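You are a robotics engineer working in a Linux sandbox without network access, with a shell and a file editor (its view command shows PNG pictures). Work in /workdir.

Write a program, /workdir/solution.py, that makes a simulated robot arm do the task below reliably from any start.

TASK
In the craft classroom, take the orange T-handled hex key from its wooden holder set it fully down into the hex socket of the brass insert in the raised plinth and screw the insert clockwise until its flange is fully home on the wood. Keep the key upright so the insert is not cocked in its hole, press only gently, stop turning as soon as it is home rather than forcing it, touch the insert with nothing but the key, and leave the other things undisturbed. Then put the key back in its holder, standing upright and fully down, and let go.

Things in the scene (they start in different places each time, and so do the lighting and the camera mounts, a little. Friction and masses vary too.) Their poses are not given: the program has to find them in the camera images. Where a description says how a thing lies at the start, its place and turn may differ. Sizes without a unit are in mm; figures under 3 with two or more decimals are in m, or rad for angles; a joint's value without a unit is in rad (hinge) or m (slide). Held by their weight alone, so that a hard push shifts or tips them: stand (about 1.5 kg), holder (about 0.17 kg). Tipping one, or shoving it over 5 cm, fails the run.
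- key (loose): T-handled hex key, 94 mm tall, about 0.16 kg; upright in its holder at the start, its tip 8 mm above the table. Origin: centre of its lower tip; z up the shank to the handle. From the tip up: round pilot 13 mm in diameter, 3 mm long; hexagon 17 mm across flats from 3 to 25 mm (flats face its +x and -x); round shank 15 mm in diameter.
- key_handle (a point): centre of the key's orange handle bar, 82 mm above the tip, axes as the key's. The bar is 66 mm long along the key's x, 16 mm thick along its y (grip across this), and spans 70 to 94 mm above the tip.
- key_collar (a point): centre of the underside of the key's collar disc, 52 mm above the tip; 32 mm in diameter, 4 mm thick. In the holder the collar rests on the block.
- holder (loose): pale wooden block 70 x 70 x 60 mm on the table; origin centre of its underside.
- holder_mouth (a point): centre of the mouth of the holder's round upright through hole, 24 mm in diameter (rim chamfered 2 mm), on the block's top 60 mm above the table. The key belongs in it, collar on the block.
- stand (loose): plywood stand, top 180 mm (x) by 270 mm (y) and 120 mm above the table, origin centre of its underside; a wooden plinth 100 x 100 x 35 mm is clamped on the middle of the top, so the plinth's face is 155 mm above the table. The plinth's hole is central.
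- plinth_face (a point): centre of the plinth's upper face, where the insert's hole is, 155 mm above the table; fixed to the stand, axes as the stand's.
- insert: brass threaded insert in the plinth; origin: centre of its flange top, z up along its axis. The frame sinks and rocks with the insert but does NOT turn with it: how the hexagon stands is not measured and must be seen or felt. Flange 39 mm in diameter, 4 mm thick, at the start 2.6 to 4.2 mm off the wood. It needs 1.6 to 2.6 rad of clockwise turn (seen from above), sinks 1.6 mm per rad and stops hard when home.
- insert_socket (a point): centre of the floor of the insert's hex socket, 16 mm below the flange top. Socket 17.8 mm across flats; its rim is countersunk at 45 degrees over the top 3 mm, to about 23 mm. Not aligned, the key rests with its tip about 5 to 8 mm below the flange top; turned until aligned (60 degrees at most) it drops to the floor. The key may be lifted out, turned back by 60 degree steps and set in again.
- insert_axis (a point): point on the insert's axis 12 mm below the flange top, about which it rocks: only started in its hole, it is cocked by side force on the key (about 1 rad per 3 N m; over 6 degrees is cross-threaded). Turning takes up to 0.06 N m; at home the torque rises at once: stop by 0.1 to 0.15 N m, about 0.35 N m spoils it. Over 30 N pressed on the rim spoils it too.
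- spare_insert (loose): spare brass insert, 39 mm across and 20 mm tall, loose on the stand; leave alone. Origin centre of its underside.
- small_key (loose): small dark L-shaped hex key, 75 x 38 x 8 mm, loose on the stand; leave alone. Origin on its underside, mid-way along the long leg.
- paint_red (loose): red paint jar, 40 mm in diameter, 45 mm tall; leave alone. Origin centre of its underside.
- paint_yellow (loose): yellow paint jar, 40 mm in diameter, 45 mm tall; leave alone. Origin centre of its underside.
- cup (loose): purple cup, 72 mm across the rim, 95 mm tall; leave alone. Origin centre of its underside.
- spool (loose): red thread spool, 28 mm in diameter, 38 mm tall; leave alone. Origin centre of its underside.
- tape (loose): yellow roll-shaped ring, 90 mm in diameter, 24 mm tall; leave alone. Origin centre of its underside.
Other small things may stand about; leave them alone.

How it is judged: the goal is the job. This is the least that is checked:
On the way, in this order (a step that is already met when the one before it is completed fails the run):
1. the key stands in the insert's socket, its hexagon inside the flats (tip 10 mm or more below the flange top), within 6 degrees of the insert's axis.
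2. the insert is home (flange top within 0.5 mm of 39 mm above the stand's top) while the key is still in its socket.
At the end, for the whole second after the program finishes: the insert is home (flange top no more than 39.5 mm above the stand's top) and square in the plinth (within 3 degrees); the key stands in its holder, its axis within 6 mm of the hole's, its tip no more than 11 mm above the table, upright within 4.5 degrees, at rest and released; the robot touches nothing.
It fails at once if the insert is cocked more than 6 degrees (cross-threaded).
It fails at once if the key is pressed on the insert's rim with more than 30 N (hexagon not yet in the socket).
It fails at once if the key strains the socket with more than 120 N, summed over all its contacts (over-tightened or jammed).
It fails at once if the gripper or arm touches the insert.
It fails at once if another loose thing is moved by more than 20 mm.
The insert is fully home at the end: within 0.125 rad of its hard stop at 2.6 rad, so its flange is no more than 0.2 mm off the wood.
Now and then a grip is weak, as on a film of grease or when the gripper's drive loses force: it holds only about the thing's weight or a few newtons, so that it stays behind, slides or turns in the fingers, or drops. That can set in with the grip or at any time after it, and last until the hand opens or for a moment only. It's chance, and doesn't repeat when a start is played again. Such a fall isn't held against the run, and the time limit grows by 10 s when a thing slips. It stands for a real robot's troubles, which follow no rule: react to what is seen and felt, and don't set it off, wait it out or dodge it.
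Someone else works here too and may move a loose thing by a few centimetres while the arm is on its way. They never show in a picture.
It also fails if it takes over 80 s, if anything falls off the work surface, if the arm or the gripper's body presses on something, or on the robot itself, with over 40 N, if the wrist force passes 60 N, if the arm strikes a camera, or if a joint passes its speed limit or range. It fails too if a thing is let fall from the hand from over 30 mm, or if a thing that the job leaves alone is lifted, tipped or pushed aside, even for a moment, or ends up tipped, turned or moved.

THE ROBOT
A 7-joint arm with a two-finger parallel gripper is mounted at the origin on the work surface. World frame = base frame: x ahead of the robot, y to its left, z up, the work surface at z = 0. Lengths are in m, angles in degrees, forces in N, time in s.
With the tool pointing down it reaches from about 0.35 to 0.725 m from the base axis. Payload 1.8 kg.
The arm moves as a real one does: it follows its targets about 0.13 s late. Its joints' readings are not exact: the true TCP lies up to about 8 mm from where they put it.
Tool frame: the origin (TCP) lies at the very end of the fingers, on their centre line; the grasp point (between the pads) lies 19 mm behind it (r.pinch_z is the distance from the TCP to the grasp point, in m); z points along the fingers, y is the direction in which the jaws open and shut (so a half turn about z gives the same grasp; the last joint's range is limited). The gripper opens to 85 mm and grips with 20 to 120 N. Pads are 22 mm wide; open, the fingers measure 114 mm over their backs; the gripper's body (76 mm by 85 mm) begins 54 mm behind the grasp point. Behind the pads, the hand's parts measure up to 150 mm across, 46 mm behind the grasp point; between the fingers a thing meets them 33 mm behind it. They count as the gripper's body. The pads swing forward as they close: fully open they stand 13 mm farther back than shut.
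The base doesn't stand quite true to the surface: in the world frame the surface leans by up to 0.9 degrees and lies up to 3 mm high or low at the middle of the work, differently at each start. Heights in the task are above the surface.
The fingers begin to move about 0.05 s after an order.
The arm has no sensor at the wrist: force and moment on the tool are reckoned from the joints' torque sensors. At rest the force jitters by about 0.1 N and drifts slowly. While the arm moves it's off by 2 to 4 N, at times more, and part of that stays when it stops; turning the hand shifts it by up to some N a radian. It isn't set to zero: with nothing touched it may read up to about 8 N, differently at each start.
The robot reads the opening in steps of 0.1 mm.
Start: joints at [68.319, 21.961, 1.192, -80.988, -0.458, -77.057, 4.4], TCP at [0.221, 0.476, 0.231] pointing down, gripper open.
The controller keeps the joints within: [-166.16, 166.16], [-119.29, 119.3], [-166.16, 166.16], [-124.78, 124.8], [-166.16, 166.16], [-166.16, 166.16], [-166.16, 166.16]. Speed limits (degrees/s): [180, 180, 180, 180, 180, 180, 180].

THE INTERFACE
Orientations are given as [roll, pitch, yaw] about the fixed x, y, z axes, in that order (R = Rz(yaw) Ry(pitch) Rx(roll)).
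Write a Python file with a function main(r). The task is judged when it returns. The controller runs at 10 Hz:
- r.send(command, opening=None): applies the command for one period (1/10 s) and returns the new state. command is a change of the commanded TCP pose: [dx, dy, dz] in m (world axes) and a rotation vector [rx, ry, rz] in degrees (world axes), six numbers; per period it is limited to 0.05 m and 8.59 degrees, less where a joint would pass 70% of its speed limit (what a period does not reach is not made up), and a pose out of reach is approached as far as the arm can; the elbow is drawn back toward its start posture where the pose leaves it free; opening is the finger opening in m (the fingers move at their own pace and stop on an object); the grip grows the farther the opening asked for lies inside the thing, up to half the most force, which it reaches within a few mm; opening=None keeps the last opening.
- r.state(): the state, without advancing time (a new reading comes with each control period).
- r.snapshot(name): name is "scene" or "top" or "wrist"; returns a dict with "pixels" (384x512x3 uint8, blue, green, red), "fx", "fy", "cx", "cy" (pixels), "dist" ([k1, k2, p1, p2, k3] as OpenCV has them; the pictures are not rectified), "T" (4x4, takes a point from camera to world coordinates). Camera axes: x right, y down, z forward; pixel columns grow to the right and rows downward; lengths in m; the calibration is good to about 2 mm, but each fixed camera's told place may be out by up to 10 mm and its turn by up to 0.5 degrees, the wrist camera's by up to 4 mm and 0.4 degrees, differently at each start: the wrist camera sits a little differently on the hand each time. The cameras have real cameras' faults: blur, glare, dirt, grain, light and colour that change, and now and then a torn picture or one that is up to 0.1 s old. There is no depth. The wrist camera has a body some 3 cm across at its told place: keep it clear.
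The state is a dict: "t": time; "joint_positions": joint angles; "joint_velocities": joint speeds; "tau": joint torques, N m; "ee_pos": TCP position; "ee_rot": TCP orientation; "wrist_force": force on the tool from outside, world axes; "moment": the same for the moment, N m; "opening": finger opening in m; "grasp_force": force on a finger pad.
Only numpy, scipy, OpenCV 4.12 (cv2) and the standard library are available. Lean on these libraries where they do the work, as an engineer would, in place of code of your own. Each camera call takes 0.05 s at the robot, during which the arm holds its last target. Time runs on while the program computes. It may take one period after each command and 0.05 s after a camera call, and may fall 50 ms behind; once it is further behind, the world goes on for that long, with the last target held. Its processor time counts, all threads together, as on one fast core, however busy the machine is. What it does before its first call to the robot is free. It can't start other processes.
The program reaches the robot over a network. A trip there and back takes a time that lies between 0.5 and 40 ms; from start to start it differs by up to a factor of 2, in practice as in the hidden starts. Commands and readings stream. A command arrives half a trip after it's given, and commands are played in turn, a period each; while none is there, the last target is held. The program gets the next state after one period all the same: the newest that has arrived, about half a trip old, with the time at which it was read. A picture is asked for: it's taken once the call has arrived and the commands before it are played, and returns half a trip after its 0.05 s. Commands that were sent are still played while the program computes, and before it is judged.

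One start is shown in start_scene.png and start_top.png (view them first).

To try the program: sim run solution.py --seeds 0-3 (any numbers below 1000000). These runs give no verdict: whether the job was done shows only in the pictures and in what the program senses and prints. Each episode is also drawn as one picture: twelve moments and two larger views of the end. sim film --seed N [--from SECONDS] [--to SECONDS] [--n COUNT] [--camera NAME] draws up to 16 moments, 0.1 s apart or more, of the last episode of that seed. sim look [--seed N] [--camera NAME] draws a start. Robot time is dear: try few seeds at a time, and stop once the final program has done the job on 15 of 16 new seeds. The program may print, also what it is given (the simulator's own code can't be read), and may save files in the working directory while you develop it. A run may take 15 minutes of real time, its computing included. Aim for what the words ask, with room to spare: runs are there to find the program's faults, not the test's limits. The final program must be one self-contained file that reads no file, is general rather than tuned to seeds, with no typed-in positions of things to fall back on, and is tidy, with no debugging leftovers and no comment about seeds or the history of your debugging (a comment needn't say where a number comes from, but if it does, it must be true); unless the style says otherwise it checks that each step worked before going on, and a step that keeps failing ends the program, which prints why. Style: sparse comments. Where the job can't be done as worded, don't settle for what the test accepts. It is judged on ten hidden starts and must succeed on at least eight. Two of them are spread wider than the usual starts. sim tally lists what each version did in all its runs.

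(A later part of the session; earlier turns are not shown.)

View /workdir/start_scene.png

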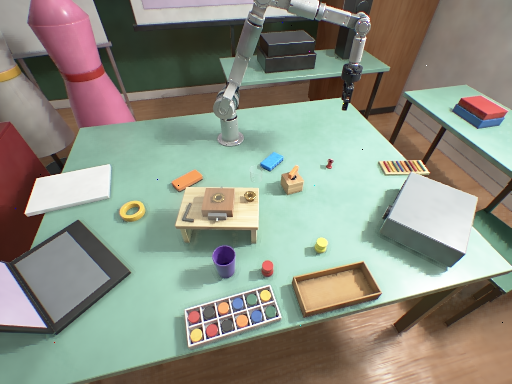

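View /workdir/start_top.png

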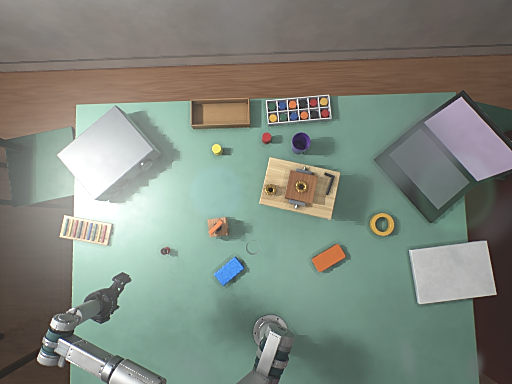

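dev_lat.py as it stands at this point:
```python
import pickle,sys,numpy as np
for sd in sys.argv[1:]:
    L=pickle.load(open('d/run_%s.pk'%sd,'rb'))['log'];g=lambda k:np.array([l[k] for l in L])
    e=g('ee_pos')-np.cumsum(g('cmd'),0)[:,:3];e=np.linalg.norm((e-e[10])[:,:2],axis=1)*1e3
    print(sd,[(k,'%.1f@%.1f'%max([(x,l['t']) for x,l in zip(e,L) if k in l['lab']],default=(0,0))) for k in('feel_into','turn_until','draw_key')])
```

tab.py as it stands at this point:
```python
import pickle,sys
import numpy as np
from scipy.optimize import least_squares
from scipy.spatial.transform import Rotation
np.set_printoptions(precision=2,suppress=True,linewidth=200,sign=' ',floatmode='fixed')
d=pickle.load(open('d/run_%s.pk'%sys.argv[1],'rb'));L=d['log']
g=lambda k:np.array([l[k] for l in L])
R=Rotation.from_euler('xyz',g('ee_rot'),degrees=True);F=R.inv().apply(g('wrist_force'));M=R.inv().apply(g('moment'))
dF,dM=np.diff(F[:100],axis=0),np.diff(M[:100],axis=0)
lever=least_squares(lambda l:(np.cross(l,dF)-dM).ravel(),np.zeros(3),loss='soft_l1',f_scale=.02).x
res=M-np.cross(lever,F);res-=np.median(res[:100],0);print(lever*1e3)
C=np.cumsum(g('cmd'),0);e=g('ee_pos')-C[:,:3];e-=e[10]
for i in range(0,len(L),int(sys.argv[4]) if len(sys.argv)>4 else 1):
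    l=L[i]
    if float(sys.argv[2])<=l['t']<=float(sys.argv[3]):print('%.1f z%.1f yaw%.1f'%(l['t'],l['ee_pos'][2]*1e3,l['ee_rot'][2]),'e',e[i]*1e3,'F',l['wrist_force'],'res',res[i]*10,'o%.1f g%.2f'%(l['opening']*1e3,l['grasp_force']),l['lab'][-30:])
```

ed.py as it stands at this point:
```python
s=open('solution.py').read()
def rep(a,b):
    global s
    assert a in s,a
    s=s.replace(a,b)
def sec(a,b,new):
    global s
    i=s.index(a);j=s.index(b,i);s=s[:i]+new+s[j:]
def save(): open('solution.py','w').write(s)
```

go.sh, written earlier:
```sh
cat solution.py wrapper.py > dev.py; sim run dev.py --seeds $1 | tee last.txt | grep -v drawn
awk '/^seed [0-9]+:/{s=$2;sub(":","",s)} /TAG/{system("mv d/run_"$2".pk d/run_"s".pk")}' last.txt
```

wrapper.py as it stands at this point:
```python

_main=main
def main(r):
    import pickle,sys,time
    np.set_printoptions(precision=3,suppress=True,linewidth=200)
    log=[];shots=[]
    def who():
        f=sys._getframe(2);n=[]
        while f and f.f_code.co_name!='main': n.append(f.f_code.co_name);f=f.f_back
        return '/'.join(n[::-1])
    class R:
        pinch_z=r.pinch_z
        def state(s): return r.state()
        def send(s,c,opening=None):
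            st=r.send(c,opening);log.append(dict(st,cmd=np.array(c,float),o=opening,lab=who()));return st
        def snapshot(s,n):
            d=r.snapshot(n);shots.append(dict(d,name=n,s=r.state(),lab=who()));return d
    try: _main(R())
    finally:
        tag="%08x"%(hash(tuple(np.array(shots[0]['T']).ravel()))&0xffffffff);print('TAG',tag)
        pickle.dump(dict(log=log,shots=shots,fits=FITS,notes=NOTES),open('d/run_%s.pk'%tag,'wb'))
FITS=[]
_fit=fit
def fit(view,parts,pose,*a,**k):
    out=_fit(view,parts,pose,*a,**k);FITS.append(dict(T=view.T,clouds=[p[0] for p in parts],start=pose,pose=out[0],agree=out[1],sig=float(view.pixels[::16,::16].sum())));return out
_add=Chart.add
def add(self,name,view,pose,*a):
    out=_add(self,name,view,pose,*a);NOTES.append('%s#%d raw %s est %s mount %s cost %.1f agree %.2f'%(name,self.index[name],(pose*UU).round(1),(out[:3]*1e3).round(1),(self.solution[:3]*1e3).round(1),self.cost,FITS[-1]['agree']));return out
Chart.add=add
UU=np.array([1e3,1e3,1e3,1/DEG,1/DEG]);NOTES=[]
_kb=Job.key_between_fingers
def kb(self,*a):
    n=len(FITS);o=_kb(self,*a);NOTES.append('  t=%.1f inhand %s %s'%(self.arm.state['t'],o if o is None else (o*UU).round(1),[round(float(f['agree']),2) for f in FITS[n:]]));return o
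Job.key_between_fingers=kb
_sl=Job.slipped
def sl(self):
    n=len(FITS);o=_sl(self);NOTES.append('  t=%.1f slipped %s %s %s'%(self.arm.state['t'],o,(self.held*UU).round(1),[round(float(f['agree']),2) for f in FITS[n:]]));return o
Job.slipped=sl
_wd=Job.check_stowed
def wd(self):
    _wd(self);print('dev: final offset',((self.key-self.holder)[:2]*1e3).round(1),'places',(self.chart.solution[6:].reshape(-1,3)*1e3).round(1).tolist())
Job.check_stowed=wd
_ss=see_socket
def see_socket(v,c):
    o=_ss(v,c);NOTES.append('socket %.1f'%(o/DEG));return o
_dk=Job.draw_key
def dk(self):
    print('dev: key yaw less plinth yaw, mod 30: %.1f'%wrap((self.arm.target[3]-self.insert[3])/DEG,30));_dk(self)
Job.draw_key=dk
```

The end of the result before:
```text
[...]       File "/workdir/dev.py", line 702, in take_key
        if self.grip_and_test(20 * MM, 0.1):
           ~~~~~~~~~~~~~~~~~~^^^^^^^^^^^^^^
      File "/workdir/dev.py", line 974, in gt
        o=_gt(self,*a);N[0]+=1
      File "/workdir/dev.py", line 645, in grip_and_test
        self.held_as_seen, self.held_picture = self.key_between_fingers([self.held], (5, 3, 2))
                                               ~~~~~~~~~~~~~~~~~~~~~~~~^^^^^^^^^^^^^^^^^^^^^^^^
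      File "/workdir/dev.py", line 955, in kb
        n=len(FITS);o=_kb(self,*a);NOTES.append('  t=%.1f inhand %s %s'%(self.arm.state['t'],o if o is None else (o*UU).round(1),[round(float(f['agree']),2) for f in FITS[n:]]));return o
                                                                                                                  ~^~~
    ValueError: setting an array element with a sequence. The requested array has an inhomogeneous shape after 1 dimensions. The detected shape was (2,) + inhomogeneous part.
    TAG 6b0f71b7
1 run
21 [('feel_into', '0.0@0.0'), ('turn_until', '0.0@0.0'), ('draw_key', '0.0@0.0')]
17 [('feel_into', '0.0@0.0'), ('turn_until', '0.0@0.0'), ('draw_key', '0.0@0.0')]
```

```bash
cd /workdir; sed -i 's/o if o is None else (o\*UU)/(o[0]*UU)/' wrapper.py; grep -n "inhand" wrapper.py | cut -c1-150; sh go.sh 21 inject.py; grep -q Traceback last.txt || sh go.sh 17 inject2.py; python3 dev_lat.py 21 17
```

```text
33:    n=len(FITS);o=_kb(self,*a);NOTES.append('  t=%.1f inhand %s %s'%(self.arm.state['t'],(o[0]*UU).round(1),[round(float(f['agree']),2) for f in FI
seed 21: ran (77.29 s, 0.7 s of it while the program computed)
  peaks (forces smoothed over 0.04 s; joint_speed as a share of its limit): {'wrist_N': 9.88, 'joint_speed': 0.46}
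  printed:
    the key has slipped out of the hand
    key seated 17.6 mm deep
    turned 2.04 rad: home at 0.10 N m
    dev: key yaw less plinth yaw, mod 30: 0.6
    poor grip on the key: gripping again
    key set 51.1 mm into its holder
    dev: final offset [1.4 0.8] places [[575.9, -23.5, 59.0], [577.2, -23.5, 58.9], [450.6, 212.6, 162.0], [576.5, -23.5, 58.9], [576.4, -23.3, 59.0]]
    done: the insert is home and the key is back in its holder
    TAG 745e16fb
1 run
seed 17: ran (77.88 s, 0.58 s of it while the program computed)
  peaks (forces smoothed over 0.04 s; joint_speed as a share of its limit): {'wrist_N': 10.2, 'joint_speed': 0.44}
  printed:
    the key stopped 10.4 mm deep: trying again
    key seated 15.6 mm deep
    turned 2.28 rad: home at 0.10 N m
    dev: key yaw less plinth yaw, mod 30: 0.0
    the key has slipped out of the hand
    dev: key yaw less plinth yaw, mod 30: -0.1
    key set 52.0 mm into its holder
    dev: final offset [ 1.1 -0.2] places [[434.9, -240.4, 57.4], [527.7, 43.8, 162.9], [434.4, -239.8, 57.4], [434.3, -239.9, 57.4]]
    done: the insert is home and the key is back in its holder
    TAG 6b0f71b7
1 run
21 [('feel_into', '1.1@35.8'), ('turn_until', '1.5@42.4'), ('draw_key', '1.9@57.1')]
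17 [('feel_into', '1.2@22.2'), ('turn_until', '1.6@34.0'), ('draw_key', '2.1@52.8')]
```

```bash
cd /workdir; python3 tab.py 17 21.5 25.6 1; python3 tab.py 21 35 42 3; sed -n '/^class Job/,$p' solution.py
```

```text
[ -44.36  164.82 -177.69]
21.6 z223.4 yaw98.0 e [ 0.08  0.00  0.97] F [ 3.40 -0.93 -3.05] res [-2.35 -0.10  0.51] o14.9 g61.22 ey/feel_into_socket/lower/step
21.7 z222.7 yaw98.0 e [ 0.11 -0.02  0.96] F [ 2.52 -0.70 -2.84] res [-3.07 -0.15  0.42] o14.9 g61.22 ey/feel_into_socket/lower/step
21.8 z222.1 yaw98.0 e [ 0.21 -0.31  1.06] F [ 2.42 -0.17 -2.65] res [-2.77 -0.85  0.02] o14.9 g61.22 ey/feel_into_socket/lower/step
21.9 z221.5 yaw98.0 e [ 0.56 -0.61  1.15] F [ 1.59 -0.62 -2.75] res [-2.74 -1.08  0.11] o14.9 g61.23 ey/feel_into_socket/lower/step
22.0 z221.2 yaw98.0 e [ 0.69 -0.71  1.54] F [ 2.06 -0.63 -0.94] res [ 0.98 -0.13 -0.07] o14.9 g61.39 ey/feel_into_socket/lower/step
22.1 z221.0 yaw98.0 e [ 0.70 -0.74  1.97] F [ 2.01 -0.25  0.74] res [ 3.01  0.50 -0.01] o14.9 g61.70 ey/feel_into_socket/lower/step
22.2 z219.3 yaw98.4 e [ 0.77 -0.90  1.02] F [ 1.26 -0.21 -1.65] res [-1.84 -2.53 -0.77] o14.9 g61.36 ey/feel_into_socket/lower/step
22.3 z218.7 yaw98.2 e [ 0.48 -0.69  1.12] F [ 1.58  1.21  0.06] res [-0.23 -1.74 -0.91] o14.9 g61.46 ey/feel_into_socket/lower/step
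22.4 z218.1 yaw98.1 e [ 0.30 -0.38  1.19] F [ 0.63  0.08  0.34] res [ 0.84 -1.67 -1.08] o14.9 g61.51 ey/feel_into_socket/lower/step
22.5 z217.5 yaw98.1 e [ 0.20 -0.25  1.23] F [ 0.97 -0.36  1.23] res [ 2.02 -0.84 -0.83] o14.9 g61.58 ey/feel_into_socket/lower/step
22.6 z216.8 yaw98.1 e [ 0.15 -0.14  1.29] F [ 1.27  0.52  2.51] res [ 2.49 -1.14 -1.40] o14.9 g61.62 ey/feel_into_socket/lower/step
22.7 z216.1 yaw98.0 e [ 0.16 -0.14  0.54] F [ 1.38  0.08  1.94] res [ 1.89 -0.72 -0.79] o14.9 g61.62 el_into_socket/lower/wait/step
22.8 z215.8 yaw98.0 e [ 0.17 -0.14  0.22] F [ 1.75  0.36  1.92] res [ 1.84 -1.46 -1.32] o14.9 g61.62 el_into_socket/lower/wait/step
22.9 z215.6 yaw98.0 e [ 0.17 -0.15 -0.03] F [ 1.38  0.11  1.95] res [ 1.17 -1.43 -1.02] o14.9 g61.62 run/seat_key/move/step
23.0 z215.6 yaw98.0 e [ 0.15 -0.14 -0.54] F [ 1.50 -0.09  1.75] res [ 1.31 -1.57 -1.30] o14.9 g61.62 run/seat_key/move/step
23.1 z215.6 yaw98.0 e [ 0.17 -0.13 -1.48] F [ 1.58 -0.23  1.82] res [ 0.96 -1.96 -1.28] o14.9 g61.62 run/seat_key/move/step
23.2 z215.6 yaw98.0 e [ 0.14 -0.15 -2.80] F [ 2.12 -0.30  1.42] res [-1.47 -2.04 -0.90] o14.9 g61.60 run/seat_key/move/step
23.3 z215.7 yaw98.0 e [-0.04 -0.10 -4.14] F [ 4.78 -0.00 -2.08] res [-15.97  -5.14  -0.71] o14.9 g61.06 run/seat_key/move/step
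23.4 z216.5 yaw97.8 e [-0.70 -0.19 -4.82] F [ 4.91  0.80 -4.89] res [-18.20  -4.93  -0.44] o14.9 g60.72 run/seat_key/move/step
23.5 z218.0 yaw97.8 e [-0.75 -0.29 -4.74] F [ 4.39  0.31 -4.38] res [-15.64  -3.21  -0.04] o14.9 g60.92 run/seat_key/move/step
23.6 z219.6 yaw97.8 e [-0.67 -0.16 -4.59] F [ 5.33 -1.04 -3.97] res [-10.35  -2.89  -0.14] o14.9 g61.04 run/seat_key/move/step
23.7 z221.5 yaw97.8 e [-0.77 -0.01 -4.08] F [ 3.77 -1.17 -3.56] res [-3.46 -1.39 -0.22] o14.9 g61.22 run/seat_key/move/step
23.8 z223.7 yaw98.0 e [-1.47  1.21 -3.37] F [ 1.03 -1.40 -3.99] res [-2.85 -0.34  0.51] o14.9 g61.20 run/seat_key/move/step
23.9 z225.8 yaw98.2 e [-1.11  3.07 -2.59] F [ 1.82 -0.77 -3.10] res [-2.43 -0.06  0.47] o14.9 g61.20 run/seat_key/move/step
24.0 z227.4 yaw98.2 e [-0.69  2.58 -1.89] F [ 2.22  0.44 -3.34] res [-3.28 -0.45  0.29] o14.9 g61.20 run/seat_key/move/step
24.1 z228.9 yaw98.1 e [-0.27  1.09 -0.93] F [ 2.40  0.21 -2.80] res [-2.64 -0.88  0.03] o14.9 g61.20 run/seat_key/move/step
24.2 z229.5 yaw98.2 e [-0.24  1.61 -0.39] F [ 1.61 -1.00 -2.07] res [-2.99 -0.99  0.07] o14.9 g61.20 run/seat_key/move/step
24.3 z229.8 yaw98.1 e [-0.23  1.94 -0.91] F [ 1.85  0.26 -1.87] res [-3.36 -0.05  0.45] o14.9 g61.20 y/lift_clear/rise_to/move/step
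24.4 z230.6 yaw98.1 e [-0.11  0.48 -3.21] F [ 2.63  0.32 -3.77] res [-3.03 -1.34 -0.46] o14.9 g61.20 y/lift_clear/rise_to/move/step
24.5 z233.1 yaw98.0 e [-0.14  0.35 -6.09] F [ 1.93 -0.25 -4.47] res [-3.47 -0.13  0.50] o14.9 g61.20 y/lift_clear/rise_to/move/step
24.6 z237.7 yaw98.0 e [ 0.00 -0.15 -6.87] F [ 3.79  0.25 -4.13] res [-2.36 -0.12  0.07] o14.9 g61.20 y/lift_clear/rise_to/move/step
24.7 z242.9 yaw97.9 e [ 0.15 -0.68 -4.75] F [ 2.73  1.56 -2.35] res [-2.21 -0.42  0.14] o14.9 g61.20 y/lift_clear/rise_to/move/step
24.8 z246.5 yaw97.9 e [ 0.17 -0.87 -1.83] F [ 3.87  0.47 -3.74] res [-1.38 -0.36 -0.12] o14.9 g61.20 y/lift_clear/rise_to/move/step
24.9 z248.0 yaw97.9 e [ 0.11 -0.87 -0.34] F [ 2.75  0.59 -3.80] res [-2.09 -0.12  0.21] o14.9 g61.20 /seat_key/lift_clear/wait/step
25.1 z248.4 yaw97.9 e [-0.31  1.33  0.06] F [ 2.76  0.69 -3.77] res [-2.65 -0.46  0.26] o14.9 g61.20 ach_socket/view_from/move/step
25.2 z248.6 yaw98.1 e [-1.57  9.81  0.24] F [ 2.99  2.01 -3.79] res [-2.74  1.51  1.23] o14.9 g61.20 ach_socket/view_from/move/step
25.3 z249.6 yaw98.5 e [-2.89 19.29  1.22] F [ 2.38  1.36 -3.82] res [-2.90  1.18  1.19] o14.9 g61.20 ach_socket/view_from/move/step
25.4 z250.8 yaw98.9 e [-3.23 22.03  2.44] F [ 1.87  0.51 -4.09] res [-2.36  1.19  1.07] o14.9 g61.20 ach_socket/view_from/move/step
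25.5 z251.1 yaw99.3 e [-2.22 14.09  2.70] F [ 2.71  0.53 -3.03] res [-2.70 -1.94 -0.79] o14.9 g61.19 ach_socket/view_from/move/step
25.6 z250.8 yaw99.2 e [-0.97  2.12  2.47] F [ 1.25  0.82 -4.14] res [-3.61 -1.66 -0.77] o14.9 g61.19 ach_socket/view_from/move/step
[-153.73 -109.08 -100.66]
35.2 z232.9 yaw134.2 e [-0.56 -0.42  1.53] F [-2.49  1.40 -1.65] res [ 1.81 -2.44 -0.08] o15.0 g61.52 ey/feel_into_socket/lower/step
35.5 z230.7 yaw134.2 e [ 0.22  0.10  1.44] F [-3.29  2.25 -0.42] res [ 1.85 -3.41  0.26] o15.0 g61.51 ey/feel_into_socket/lower/step
35.8 z229.0 yaw134.2 e [ 0.99  0.47  1.87] F [-3.89  1.62  0.09] res [ 1.44 -3.25  0.67] o15.0 g61.51 ey/feel_into_socket/lower/step
36.1 z226.2 yaw134.2 e [ 0.21  0.10  1.09] F [-4.45  3.22 -0.59] res [ 2.13 -3.40  0.07] o15.0 g61.51 ey/feel_into_socket/lower/step
36.4 z224.0 yaw134.2 e [ 0.06  0.04  0.96] F [-2.97  2.80 -0.13] res [ 2.12 -3.29 -0.23] o15.0 g61.51 ey/feel_into_socket/lower/step
36.7 z221.8 yaw134.2 e [ 0.03  0.01  0.90] F [-3.15  2.76  2.21] res [ 2.05 -3.08 -0.12] o15.0 g61.51 ey/feel_into_socket/lower/step
37.0 z219.9 yaw134.2 e [ 0.25  0.32  1.04] F [-2.12  2.03  1.94] res [ 0.54 -2.48  0.46] o15.0 g61.51 ey/feel_into_socket/lower/step
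37.3 z218.8 yaw134.2 e [ 0.41  0.33  1.37] F [-2.99  1.73  5.99] res [-5.11  7.40  0.08] o15.0 g62.14 el_into_socket/lower/wait/step
37.6 z218.5 yaw134.6 e [ 0.21  0.08  0.50] F [-3.13  2.70  6.27] res [-6.98  9.87  0.32] o15.0 g62.53 seat_key/feel_into_socket/step
38.0 z218.5 yaw138.9 e [ 0.07  0.04 -0.39] F [-3.00  2.78  8.57] res [-7.89 10.90  0.22] o15.0 g62.58 seat_key/feel_into_socket/step
38.2 z218.5 yaw143.1 e [ 0.07  0.02 -1.30] F [-2.81  1.55  6.39] res [-9.09 12.01  0.20] o15.0 g62.68 seat_key/feel_into_socket/step
38.5 z218.8 yaw140.8 e [-0.06 -0.02 -1.76] F [-1.99  3.13  3.27] res [-6.80  3.26  2.12] o15.0 g62.13 seat_key/feel_into_socket/step
38.9 z219.3 yaw136.2 e [-0.23 -0.17 -0.78] F [-0.70  2.76  0.81] res [-3.37 -1.59  2.23] o15.0 g61.73 seat_key/feel_into_socket/step
39.1 z219.4 yaw131.7 e [-0.16 -0.17  0.42] F [-1.05  1.49  0.38] res [-4.31 -0.93  2.15] o15.0 g61.72 seat_key/feel_into_socket/step
39.5 z218.9 yaw127.2 e [ 0.12 -0.02  0.70] F [-2.72  1.69  0.88] res [-5.57  2.92  1.38] o15.0 g61.82 seat_key/feel_into_socket/step
39.8 z217.6 yaw122.0 e [ 0.01  0.31 -0.29] F [-0.85  3.74  1.32] res [-5.13 -1.96  3.12] o15.0 g61.60 seat_key/feel_into_socket/step
40.0 z217.0 yaw118.0 e [-0.09 -0.04  0.14] F [-0.15  1.52 -1.41] res [-5.82 -1.92  3.33] o15.0 g61.52 seat_key/feel_into_socket/step
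40.4 z216.2 yaw113.8 e [-0.07 -0.02  0.84] F [-1.64  0.91 -1.16] res [-1.35 -1.85  1.01] o15.0 g61.47 ey/feel_into_socket/lower/step
40.6 z215.4 yaw113.1 e [ 0.13 -0.07  2.14] F [-3.45  1.93  0.18] res [ 1.28 -2.65  0.19] o15.0 g61.48 ey/feel_into_socket/lower/step
41.0 z212.4 yaw113.2 e [-0.09  0.07  1.17] F [-1.86  1.41  0.08] res [ 1.58 -2.83  0.07] o15.0 g61.47 ey/feel_into_socket/lower/step
41.2 z210.0 yaw113.2 e [-0.03  0.00  0.94] F [-2.32  2.33  0.52] res [ 1.51 -2.83  0.36] o15.0 g61.47 ey/feel_into_socket/lower/step
41.5 z208.6 yaw113.2 e [ 0.05 -0.03  1.55] F [-2.36  2.04  3.04] res [-0.30  3.69 -0.86] o15.0 g62.02 ey/feel_into_socket/lower/step
41.9 z208.4 yaw113.2 e [ 0.51 -0.00  2.08] F [-4.90  1.06  8.96] res [-2.57 15.78 -3.61] o15.0 g63.12 el_into_socket/lower/wait/step
class Job:
    def __init__(self, robot):
        self.robot, self.arm, self.chart = robot, Arm(robot), Chart()
        shot, hand = robot.snapshot("wrist"), np.eye(4)
        hand[:3, :3] = Rotation.from_euler("xyz", self.arm.state["ee_rot"], degrees=True).as_matrix() * (1, -1, -1)
        hand[:3, 3] = self.arm.pose[:3]
        self.mount = np.linalg.inv(hand) @ shot["T"]
        self.palm = palm_area(View(shot))
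        self.stands = self.holder = self.insert = self.key = None
        # The held key's pose in the hand: as best known, as the camera saw it then, and that picture.
        self.held = self.held_as_seen = self.held_picture = None
        self.turned, self.home = 0.0, False

    def run(self):
        self.find_things()
        in_socket = False
        for _ in range(3):
            try:
                if not self.home:
                    if not in_socket:
                        self.take_key()
                        self.seat_key()
                    self.screw_home()
                elif not in_socket:
                    return
                self.draw_key()
                self.stow_key()
                return self.check_stowed()
            except Dropped as trouble:
                print(trouble)
                in_socket = self.find_dropped_key()
        raise Trouble("the key keeps slipping out of the hand")

    def picture(self):
        """A wrist picture in the world's frame and in the hand's, and the areas of it that the gripper hides."""
        shot, gap = self.robot.snapshot("wrist"), self.arm.state["opening"] / 2
        own = View(shot, self.mount @ self.chart.mount_error())
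        pad = level(box(24 * MM, 9 * MM) + (0, gap + 4.5 * MM), 1 * MM, 38 * MM)
        links = np.vstack([level(box(26 * MM, 18 * MM) + (0, gap + 12 * MM), 18 * MM),
                           level(box(42 * MM, 75 * MM) + (0, gap + 42 * MM), 45 * MM, 75 * MM)])
        fingers = [own.project(part * (1, side, 1)) for part in (pad, links) for side in (1, -1)]
        return View(shot), own, fingers + [self.palm]

    def look_for(self, name, see, guess):
        for _ in range(3):
            view, own, hidden = self.picture()
            if self.held is not None:
                hidden.append(own.project(place(1.1 * np.vstack([HANDLE, COLLAR, BIT]), self.held)))
            pose, agreement = see(view, self.chart.apparent(view, guess), hidden)
            if agreement > 0.65:
                return view, pose
            self.arm.wait(1)
        raise Unseen(f"the wrist camera cannot find the {name}")

    def sight_holder(self, height, yaw, moved=False):
        """Look straight down on the holder, from a second place if need be."""
        for setback, last in ((65 * MM, False), (90 * MM, True)):
            self.view_from(self.holder, height, yaw, setback)
            try:
                view, pose = self.look_for("holder", see_holder, self.holder)
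            except Unseen:
                if last:
                    raise
                continue
            if last or np.linalg.norm((pose[:3] - view.T[:3, 3])[:2]) < 40 * MM:
                self.holder = self.chart.add("holder", view, pose, moved)
                return
            self.holder[:2] = pose[:2]

    def sight_plinth(self):
        view, pose = self.look_for("plinth", see_plinth, self.insert)
        self.insert = self.chart.add("plinth", view, pose)
        return view

    def rise_to(self, height):
        self.arm.move(raised(self.arm.target, height - self.arm.target[2]), 0.18)

    def view_from(self, point, height, yaw, setback):
        if height > self.arm.target[2] + 10 * MM:
            self.rise_to(height)
        xy = point[:2] - rot2(yaw) @ (setback, 0)
        self.arm.move(np.array([*xy * min(1, MOST_REACH / np.linalg.norm(xy)), height, yaw, 0]))
        self.arm.settle(2 * MM)

    def sight_key(self, guess=None):
        """Find the key that stands about at guess, by default in the holder."""
        guess = raised(self.holder, HANDLE_ABOVE_COLLAR) if guess is None else guess
        view, pose = self.look_for("key", see_key, guess)
        self.key, ray = self.chart.corrected(view, pose), pose[:3] - view.T[:3, 3]
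        self.key[:3] += ray * (guess[2] - self.key[2]) / ray[2]
        self.key[3] = self.arm.target[3] + wrap(self.key[3] - self.arm.target[3], np.pi)

    def key_between_fingers(self, guesses, reaches):
        """The pose in the hand's frame of a key that stands at a known height, and the picture of it."""
        for _ in range(3):
            _, view, hidden = self.picture()
            pose, agreement = best_fit(view, KEY, guesses, IN_HAND[[0, 1, 3]], hidden, reaches, 0.75)
            if agreement > 0.55:
                return pose, view
        return guesses[0], view

    def held_key(self):
        return carried(self.arm.pose, self.held)

    def tip(self):
        return place(-HANDLE_ABOVE_TIP * UP, self.held_key())

    def hand_for_tip(self, point, yaw):
        pose = np.array([*point + HANDLE_ABOVE_TIP * UP, yaw, -self.held[4]])
        return np.append(place(-self.held[:3], pose), pose[3:])

    def slipped(self):
        """Whether the key has moved in the fingers; if so, its pose in the hand is brought up to date."""
        if self.arm.state["opening"] < 8 * MM:
            raise Dropped("the key has slipped out of the hand")
        # A new pose counts only if it fits two new pictures better than the old pose does, and the old picture worse.
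        for _ in range(2):
            _, view, hidden = self.picture()
            unmoved = key_agreement(view, self.held_as_seen, hidden)
            if unmoved > 0.75:
                return False
            starts = [self.held_as_seen + [0, 0, z * MM, 0, pitch * DEG] for z, pitch in SLIPS]
            pose, moved = best_fit(view, KEY, starts, IN_HAND, hidden, (5, 3, 2), 0.85)
            change = pose - self.held_as_seen
            tilted = abs(change[4]) > 3 * DEG
            if moved < max(unmoved + 0.2, 0.6) or not (tilted or np.linalg.norm(change[:3]) > 2.5 * MM):
                return False
            old, new = (key_agreement(self.held_picture, p, hidden) for p in (self.held_as_seen, pose))
            if new > old - 0.1:
                return False
        print(f"the key has slipped {np.linalg.norm(change[:3]) / MM:.0f} mm in the fingers")
        self.held = self.held + change * [1, 0, 1, 0, tilted]
        self.held_as_seen, self.held_picture = pose, view
        return True

    def grip_is_firm(self):
        return self.arm.state["grasp_force"] > 35 and 12 * MM < self.arm.state["opening"] < LOOSE

    def grip_and_test(self, lift, speed):
        """Grip the standing key and lift it a little. If the grip is poor, set it down again and let go."""
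        arm = self.arm
        arm.wait(3, LOOSE)
        arm.wait(3, SHUT)
        self.held = within(arm.pose * [1, 1, 1, 1, 0], self.key) * [1, 0, 1, 0, 1]
        self.held_as_seen, self.held_picture = self.key_between_fingers([self.held], (5, 3, 2))
        if self.grip_is_firm():
            arm.move(raised(arm.target, lift), speed)
            arm.wait(2)
            if self.grip_is_firm() and not self.slipped():
                return True
            arm.lower([(lift, min(speed, 15 * MM))])
        print("poor grip on the key: gripping again")
        self.let_go()
        return False

    def let_go(self):
        self.arm.relax()
        self.arm.wait(1, LOOSE)
        self.arm.wait(3, OPEN)
        self.held = None

    def overviews(self):
        shots = [[self.robot.snapshot(name) for _ in range(2)] for name in ("top", "scene")]
        return [View(dict(pair[0], pixels=np.mean([shot["pixels"] for shot in pair], axis=0))) for pair in shots]

    def find_things(self):
        views = self.overviews()
        self.stands = survey_stand(views)
        self.arm.wait(1, OPEN)
        for holder in survey_holder(views):
            self.holder, self.chart = np.array([*holder, HOLDER_TOP, 0, 0]), Chart()
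            try:
                self.sight_holder(LOOK_HEIGHT, bearing(holder) - 90 * DEG)
                self.sight_key()
                return
            except Unseen:
                continue
        raise Trouble("no holder with the key in it was found")

    def take_key(self):
        arm = self.arm
        for attempt in range(5):
            yaw = bearing(self.key) + 60 * DEG
            yaw += wrap(self.key[3] - yaw, np.pi)
            self.sight_holder(LOOK_HEIGHT, yaw, moved=attempt > 0)
            if attempt == 0 and self.chart.moves:
                # Only seeing an unmoved thing from two sides fixes the camera's place on the hand.
                self.sight_holder(LOOK_HEIGHT, yaw - 80 * DEG)
                self.sight_holder(LOOK_HEIGHT, yaw)
            try:
                self.sight_key()
                if abs(self.key[3] - bearing(self.key)) > 156 * DEG:
                    continue
                self.hover(raised(self.key, 30 * MM))
                self.sight_key()
            except Unseen:
                continue
            if np.linalg.norm((self.key - arm.target)[:2]) > 5 * MM:
                continue
            arm.move(raised(self.key, -BITE), 0.1)
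            arm.settle()
            if self.grip_and_test(20 * MM, 0.1):
                return
        raise Trouble("the key could not be lifted from its holder")

    def hover(self, pose):
        """Come to the pose from straight above, since the stand may be close by."""
        self.arm.move(raised(pose, self.arm.target[2] - pose[2]), 0.18)
        self.arm.move(pose, 0.2)
        self.arm.settle(2 * MM)

    def carry_height(self):
        return CLEAR_HEIGHT + HANDLE_ABOVE_TIP - self.held[2]

    def lift_clear(self):
        self.rise_to(self.carry_height())
        self.arm.wait(1)
        self.slipped()

    def sight_socket(self):
        self.slipped()
        view = self.sight_plinth()
        return see_socket(view, self.chart.apparent(view, self.insert)[:3])

    def depth(self):
        return self.insert[2] - self.tip()[2]

    def approach_socket(self):
        """Carry the key to the stand; return a yaw that suits the socket and leaves the wrist room for the turn."""
        for stand in self.stands:
            self.insert = np.array([*stand, FLANGE_TOP, 0, 0])
            for wrist in (95 * DEG, 65 * DEG):
                self.view_from(self.insert, self.carry_height(), bearing(stand) + wrist, 55 * MM)
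                try:
                    flat = self.sight_socket()
                except Unseen:
                    continue
                self.stands, yaw = [self.insert[:2]], bearing(self.insert) + 95 * DEG
                return yaw + wrap(flat - yaw, 60 * DEG)
        raise Trouble("the stand was not found")

    def aim_at_socket(self, yaw):
        """Bring the tip just above the socket; return whether the stand is still seen where it was."""
        try:
            self.view_from(self.insert, self.carry_height(), yaw, 30 * MM)
            yaw += wrap(self.sight_socket() - yaw, 60 * DEG)
            self.arm.move(self.hand_for_tip(self.insert[:3] + 7 * MM * UP, yaw), 0.08)
            self.arm.settle()
            aimed_at = self.insert
            self.sight_plinth()
        except Unseen:
            return False
        if np.linalg.norm((self.insert - aimed_at)[:2]) > 3 * MM:
            return False
        if self.slipped():
            self.arm.move(self.hand_for_tip(self.insert[:3] + 7 * MM * UP, yaw), 0.05)
        self.arm.step(self.hand_for_tip(self.insert[:3] + 6 * MM * UP, yaw))
        return True

    def seat_key(self):
        arm = self.arm
        for _ in range(4):
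            self.lift_clear()
            if not self.aim_at_socket(self.approach_socket()):
                continue
            if self.feel_into_socket():
                print(f"key seated {self.depth() / MM:.1f} mm deep")
                return
            print(f"the key stopped {self.depth() / MM:.1f} mm deep: trying again")
            arm.move(raised(arm.target, max(self.depth(), 0) + 4 * MM), 15 * MM)
        raise Trouble("the key would not go into the socket")

    def feel_into_socket(self):
        arm = self.arm
        zero, engaged = arm.force[2], arm.pose[2] + self.depth() - 6 * MM
        borne = arm.lower([(SOCKET_DEPTH + 5 * MM - self.depth(), 7 * MM)], yield_below=engaged)
        if (self.slipped() or borne) and 1.5 * MM < self.depth() < 9.5 * MM:
            # Caught on the countersink: turn under a light press, yielding sideways, until the flats meet.
            for turn in [1.5 * DEG] * 7 + [-1.5 * DEG] * 42:
                push = arm.force[2] - zero
                arm.step(arm.yielded() + [0, 0, np.clip(push - TOUCH_FORCE, -3, 2) * 0.15 * MM, turn, 0])
                self.turned -= turn
                if self.depth() > 9.5 * MM:
                    arm.lower([(SOCKET_DEPTH + 4 * MM - self.depth(), 7 * MM)], yield_below=engaged)
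                    break
            self.slipped()
        return self.depth() > 12 * MM

    def turn_until_firm(self):
        """Turn clockwise until the torque rises sharply; return it, or None if the fingers give way.

        The handle lies loose between the pads, so the hand cannot cock the insert and the stop comes softly.
        It bears on opposite pad edges, so the pad force gives the torque far better than the joints' sensors do.
        """
        arm = self.arm
        arm.wait(3, LOOSE)
        angles, torques = [self.turned], [arm.state["grasp_force"] * PAD_WIDTH]

        def rise(over):
            return torques[-1] - np.interp(self.turned - over, angles, torques)

        while self.turned < MOST_TURN + 1.5 and arm.state["joint_positions"][6] < 162:
            turn = 1.4 * DEG if self.turned < LEAST_TURN else 0.8 * DEG
            if torques[-1] > 0.055 and rise(1.5 * DEG) > 0.011:
                turn = 0.3 * DEG
            sink = 0.85 * SINK_PER_RAD * turn if torques[-1] > 0.015 else 0
            arm.step(arm.target - [0, 0, sink, turn, 0])
            self.turned += turn
            angles.append(self.turned)
            torques.append(arm.state["grasp_force"] * PAD_WIDTH)
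            if torques[-1] > 0.14 or (torques[-1] > 0.10 and rise(5 * DEG) > 0.035):
                return torques[-1]
            if arm.state["opening"] > LOOSE + 1 * MM:
                return None
        raise Trouble("the insert did not come home within the expected turn")

    def screw_home(self):
        arm = self.arm
        if self.held is not None:
            arm.relax()
            arm.wait(2)
            if not self.grip_is_firm() or abs(self.held[2] - BITE) > 3 * MM or self.held[4]:
                self.free_key()
        for _ in range(4):
            torque = self.turn_until_firm()
            self.home = torque is not None and self.turned > LEAST_TURN
            self.turned -= LOST_MOTION
            print(f"turned {self.turned:.2f} rad: " + (f"home at {torque:.2f} N m" if self.home else "gripping again"))
            self.free_key(LOST_MOTION)
            if self.home:
                return
        raise Trouble("the insert could not be turned home")

    def key_in_socket(self, yaw):
        sunk = np.clip(SINK_PER_RAD * self.turned, 0, FLANGE_TOP - FLANGE_TOP_HOME)
        return np.array([*self.insert[:3] + (HANDLE_ABOVE_TIP - SOCKET_DEPTH - sunk) * UP, yaw, 0])

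    def free_key(self, twist=0.0):
        """Let go of the key where it stands in the socket, and set the open fingers about its handle."""
        arm = self.arm
        yaw = arm.target[3] + twist
        self.let_go()
        guesses = [within(arm.pose, self.key_in_socket(yaw + a * DEG)) for a in (0, 5, -5)]
        self.key = carried(arm.pose, self.key_between_fingers(guesses, (12, 6, 3, 2))[0])
        lean = rot2(-self.key[3]) @ (self.key - self.insert)[:2] / HANDLE_ABOVE_TIP
        self.key[4] = np.clip(lean[0], -3 * DEG, 3 * DEG)
        arm.move(raised(self.key_in_socket(yaw), -BITE), 20 * MM)

    def draw_key(self):
        arm = self.arm
        for _ in range(4):
            # Joint friction makes the hand swerve as it starts upward, so start before gripping.
            arm.move(raised(arm.target, 1.5 * MM))
            arm.wait(3)
            if self.grip_and_test(7 * MM, 8 * MM):
                arm.move(raised(arm.target, 12 * MM), 15 * MM)
                return
            self.free_key()
        raise Trouble("the key could not be drawn from the socket")

    def yaw_at_holder(self):
        return bearing(self.holder) + np.clip(self.arm.target[3] - bearing(self.holder), -110 * DEG, 110 * DEG)

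    def stow_key(self):
        arm = self.arm
        for _ in range(4):
            self.lift_clear()
            yaw = self.yaw_at_holder()
            self.sight_holder(self.carry_height(), yaw, moved=True)
            self.slipped()
            self.hover(self.hand_for_tip(self.holder[:3] + 25 * MM * UP, yaw))
            try:
                self.holder = self.chart.add("holder", *self.look_for("holder", confirm_holder, self.holder))
            except Unseen:
                continue
            self.slipped()
            arm.move(self.hand_for_tip(self.holder[:3] + 5 * MM * UP, yaw), 0.06)
            arm.lower([(13 * MM, 12 * MM), (39 * MM, 30 * MM), (13 * MM, 8 * MM)])
            self.slipped()
            depth = self.holder[2] - self.tip()[2]
            if depth > COLLAR_ABOVE_TIP - 8 * MM:
                print(f"key set {depth / MM:.1f} mm into its holder")
                self.let_go()
                return
            print("the key caught in the holder: trying again")
            arm.move(raised(arm.target, depth + 5 * MM), 0.04)
        raise Trouble("the key would not go back into its holder")

    def check_stowed(self):
        self.sight_holder(LOOK_HEIGHT, self.yaw_at_holder(), moved=True)
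        self.sight_key()
        offset = np.linalg.norm((self.key - self.holder)[:2])
        if offset > 5 * MM:
            raise Trouble(f"the key stands {offset / MM:.1f} mm off its holder's axis")

    def find_dropped_key(self):
        """Return True with the fingers about the key if it stands in the socket, False if it stands in the holder."""
        arm = self.arm
        self.let_go()
        if "plinth" in self.chart.index and np.linalg.norm((arm.target - self.insert)[:2]) < 0.1:
            guess = self.key_in_socket(arm.target[3])
            self.view_from(guess, guess[2] + 25 * MM, guess[3], 0)
            with suppress(Unseen):
                self.sight_key(guess)
                arm.move(raised(self.key, 25 * MM))
                arm.move(raised(self.key, -BITE), 0.06)
                self.free_key()
                return True
        try:
            self.sight_holder(max(arm.target[2], LOOK_HEIGHT), self.yaw_at_holder(), moved=True)
            self.sight_key()
        except Unseen:
            raise Trouble("the key has fallen over, and the program cannot stand it up again") from None
        return False


def main(r):
    try:
        Job(r).run()
        print("done: the insert is home and the key is back in its holder")
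    except Trouble as trouble:
        print(f"stopped: {trouble}")
```

```bash
cd /workdir; python3 - <<'E'
from ed import *
rep('''                    arm.lower([(SOCKET_DEPTH + 4 * MM - self.depth(), 7 * MM)], yield_below=engaged)
                    break
            self.slipped()
''','''                    break
            self.slipped()
        if 9 * MM < self.depth() < SOCKET_DEPTH - 2 * MM:
            arm.lower([(SOCKET_DEPTH + 4 * MM - self.depth(), 7 * MM)], yield_below=engaged)
            self.slipped()
''')
rep("if attempt == 0 and self.chart.moves:","if len(self.chart.sightings) == 2 and self.chart.moves:")
sec("                if not self.home:\n","            except Dropped",'''                if not self.home:
                    if not in_socket:
                        self.take_key()
                        self.seat_key()
                        in_socket = True
                    self.screw_home()
                if in_socket:
                    self.draw_key()
                    self.stow_key()
                self.check_stowed()
                return
''')
save()
E
sh go.sh 32; grep -q Traceback last.txt || sh go.sh 29,33,39,22; python3 dev_lat.py 32 29 33 39 22
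```

```text
seed 32: ran (52.8 s, 0.36 s of it while the program computed)
  peaks (forces smoothed over 0.04 s; joint_speed as a share of its limit): {'wrist_N': 8.4, 'joint_speed': 0.49}
  printed:
    key seated 16.3 mm deep
    turned 1.75 rad: home at 0.12 N m
    dev: key yaw less plinth yaw, mod 30: 0.8
    key set 51.8 mm into its holder
    dev: final offset [-0.5  0.8] places [[611.5, 150.1, 60.7], [516.4, -63.0, 162.4], [611.2, 150.5, 60.7], [611.2, 149.9, 60.7]]
    done: the insert is home and the key is back in its holder
    TAG cadc2b3f
1 run
seed 29: ran (58.56 s, 0.36 s of it while the program computed)
  peaks (forces smoothed over 0.04 s; joint_speed as a share of its limit): {'wrist_N': 7.87, 'joint_speed': 0.44}
  printed:
    key seated 15.5 mm deep
    turned 2.39 rad: home at 0.10 N m
    dev: key yaw less plinth yaw, mod 30: 0.2
    key set 52.0 mm into its holder
    dev: final offset [-0.   0.6] places [[430.7, -288.1, 64.8], [501.0, 175.3, 159.6], [430.0, -287.9, 64.8], [430.2, -287.7, 64.9]]
    done: the insert is home and the key is back in its holder
    TAG 6933c568
seed 33: ran (57.85 s, 0.34 s of it while the program computed)
  peaks (forces smoothed over 0.04 s; joint_speed as a share of its limit): {'wrist_N': 8.1, 'joint_speed': 0.46}
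  printed:
    key seated 16.8 mm deep
    turned 2.41 rad: home at 0.11 N m
    dev: key yaw less plinth yaw, mod 30: 0.7
    key set 50.9 mm into its holder
    dev: final offset [0.2 1. ] places [[427.6, 86.1, 56.7], [452.2, -127.6, 160.1], [426.2, 86.2, 56.7], [426.7, 85.6, 56.7]]
    done: the insert is home and the key is back in its holder
    TAG d65e0b0b
seed 39: ran (66.64 s, 0.33 s of it while the program computed)
  peaks (forces smoothed over 0.04 s; joint_speed as a share of its limit): {'wrist_N': 8.01, 'joint_speed': 0.44}
  printed:
    poor grip on the key: gripping again
    key seated 15.7 mm deep
    turned 2.04 rad: home at 0.10 N m
    dev: key yaw less plinth yaw, mod 30: 0.7
    key set 52.4 mm into its holder
    dev: final offset [-0.8  0.4] places [[643.9, 240.6, 61.3], [644.1, 240.4, 61.3], [587.6, -218.1, 157.2], [642.6, 240.6, 61.3], [642.6, 240.3, 61.3]]
    done: the insert is home and the key is back in its holder
    TAG d9eefc25
seed 22: ran (51.23 s, 0.33 s of it while the program computed)
  peaks (forces smoothed over 0.04 s; joint_speed as a share of its limit): {'wrist_N': 10.47, 'joint_speed': 0.46}
  printed:
    key seated 15.7 mm deep
    turned 1.65 rad: home at 0.11 N m
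    dev: key yaw less plinth yaw, mod 30: 0.0
    key set 52.2 mm into its holder
    dev: final offset [1.  0.3] places [[454.3, 201.6, 54.8], [638.8, -32.4, 155.4], [452.9, 201.1, 54.8], [453.0, 201.0, 54.8]]
    done: the insert is home and the key is back in its holder
    TAG 3eb2a383
4 run
32 [('feel_into', '0.4@19.5'), ('turn_until', '1.2@31.3'), ('draw_key', '0.6@35.1')]
29 [('feel_into', '0.3@21.2'), ('turn_until', '1.8@25.3'), ('draw_key', '0.7@41.3')]
33 [('feel_into', '1.4@21.9'), ('turn_until', '4.0@24.3'), ('draw_key', '1.0@40.7')]
39 [('feel_into', '0.2@33.1'), ('turn_until', '1.2@43.1'), ('draw_key', '0.8@49.1')]
22 [('feel_into', '0.6@19.4'), ('turn_until', '1.4@23.4'), ('draw_key', '3.1@37.2')]
```

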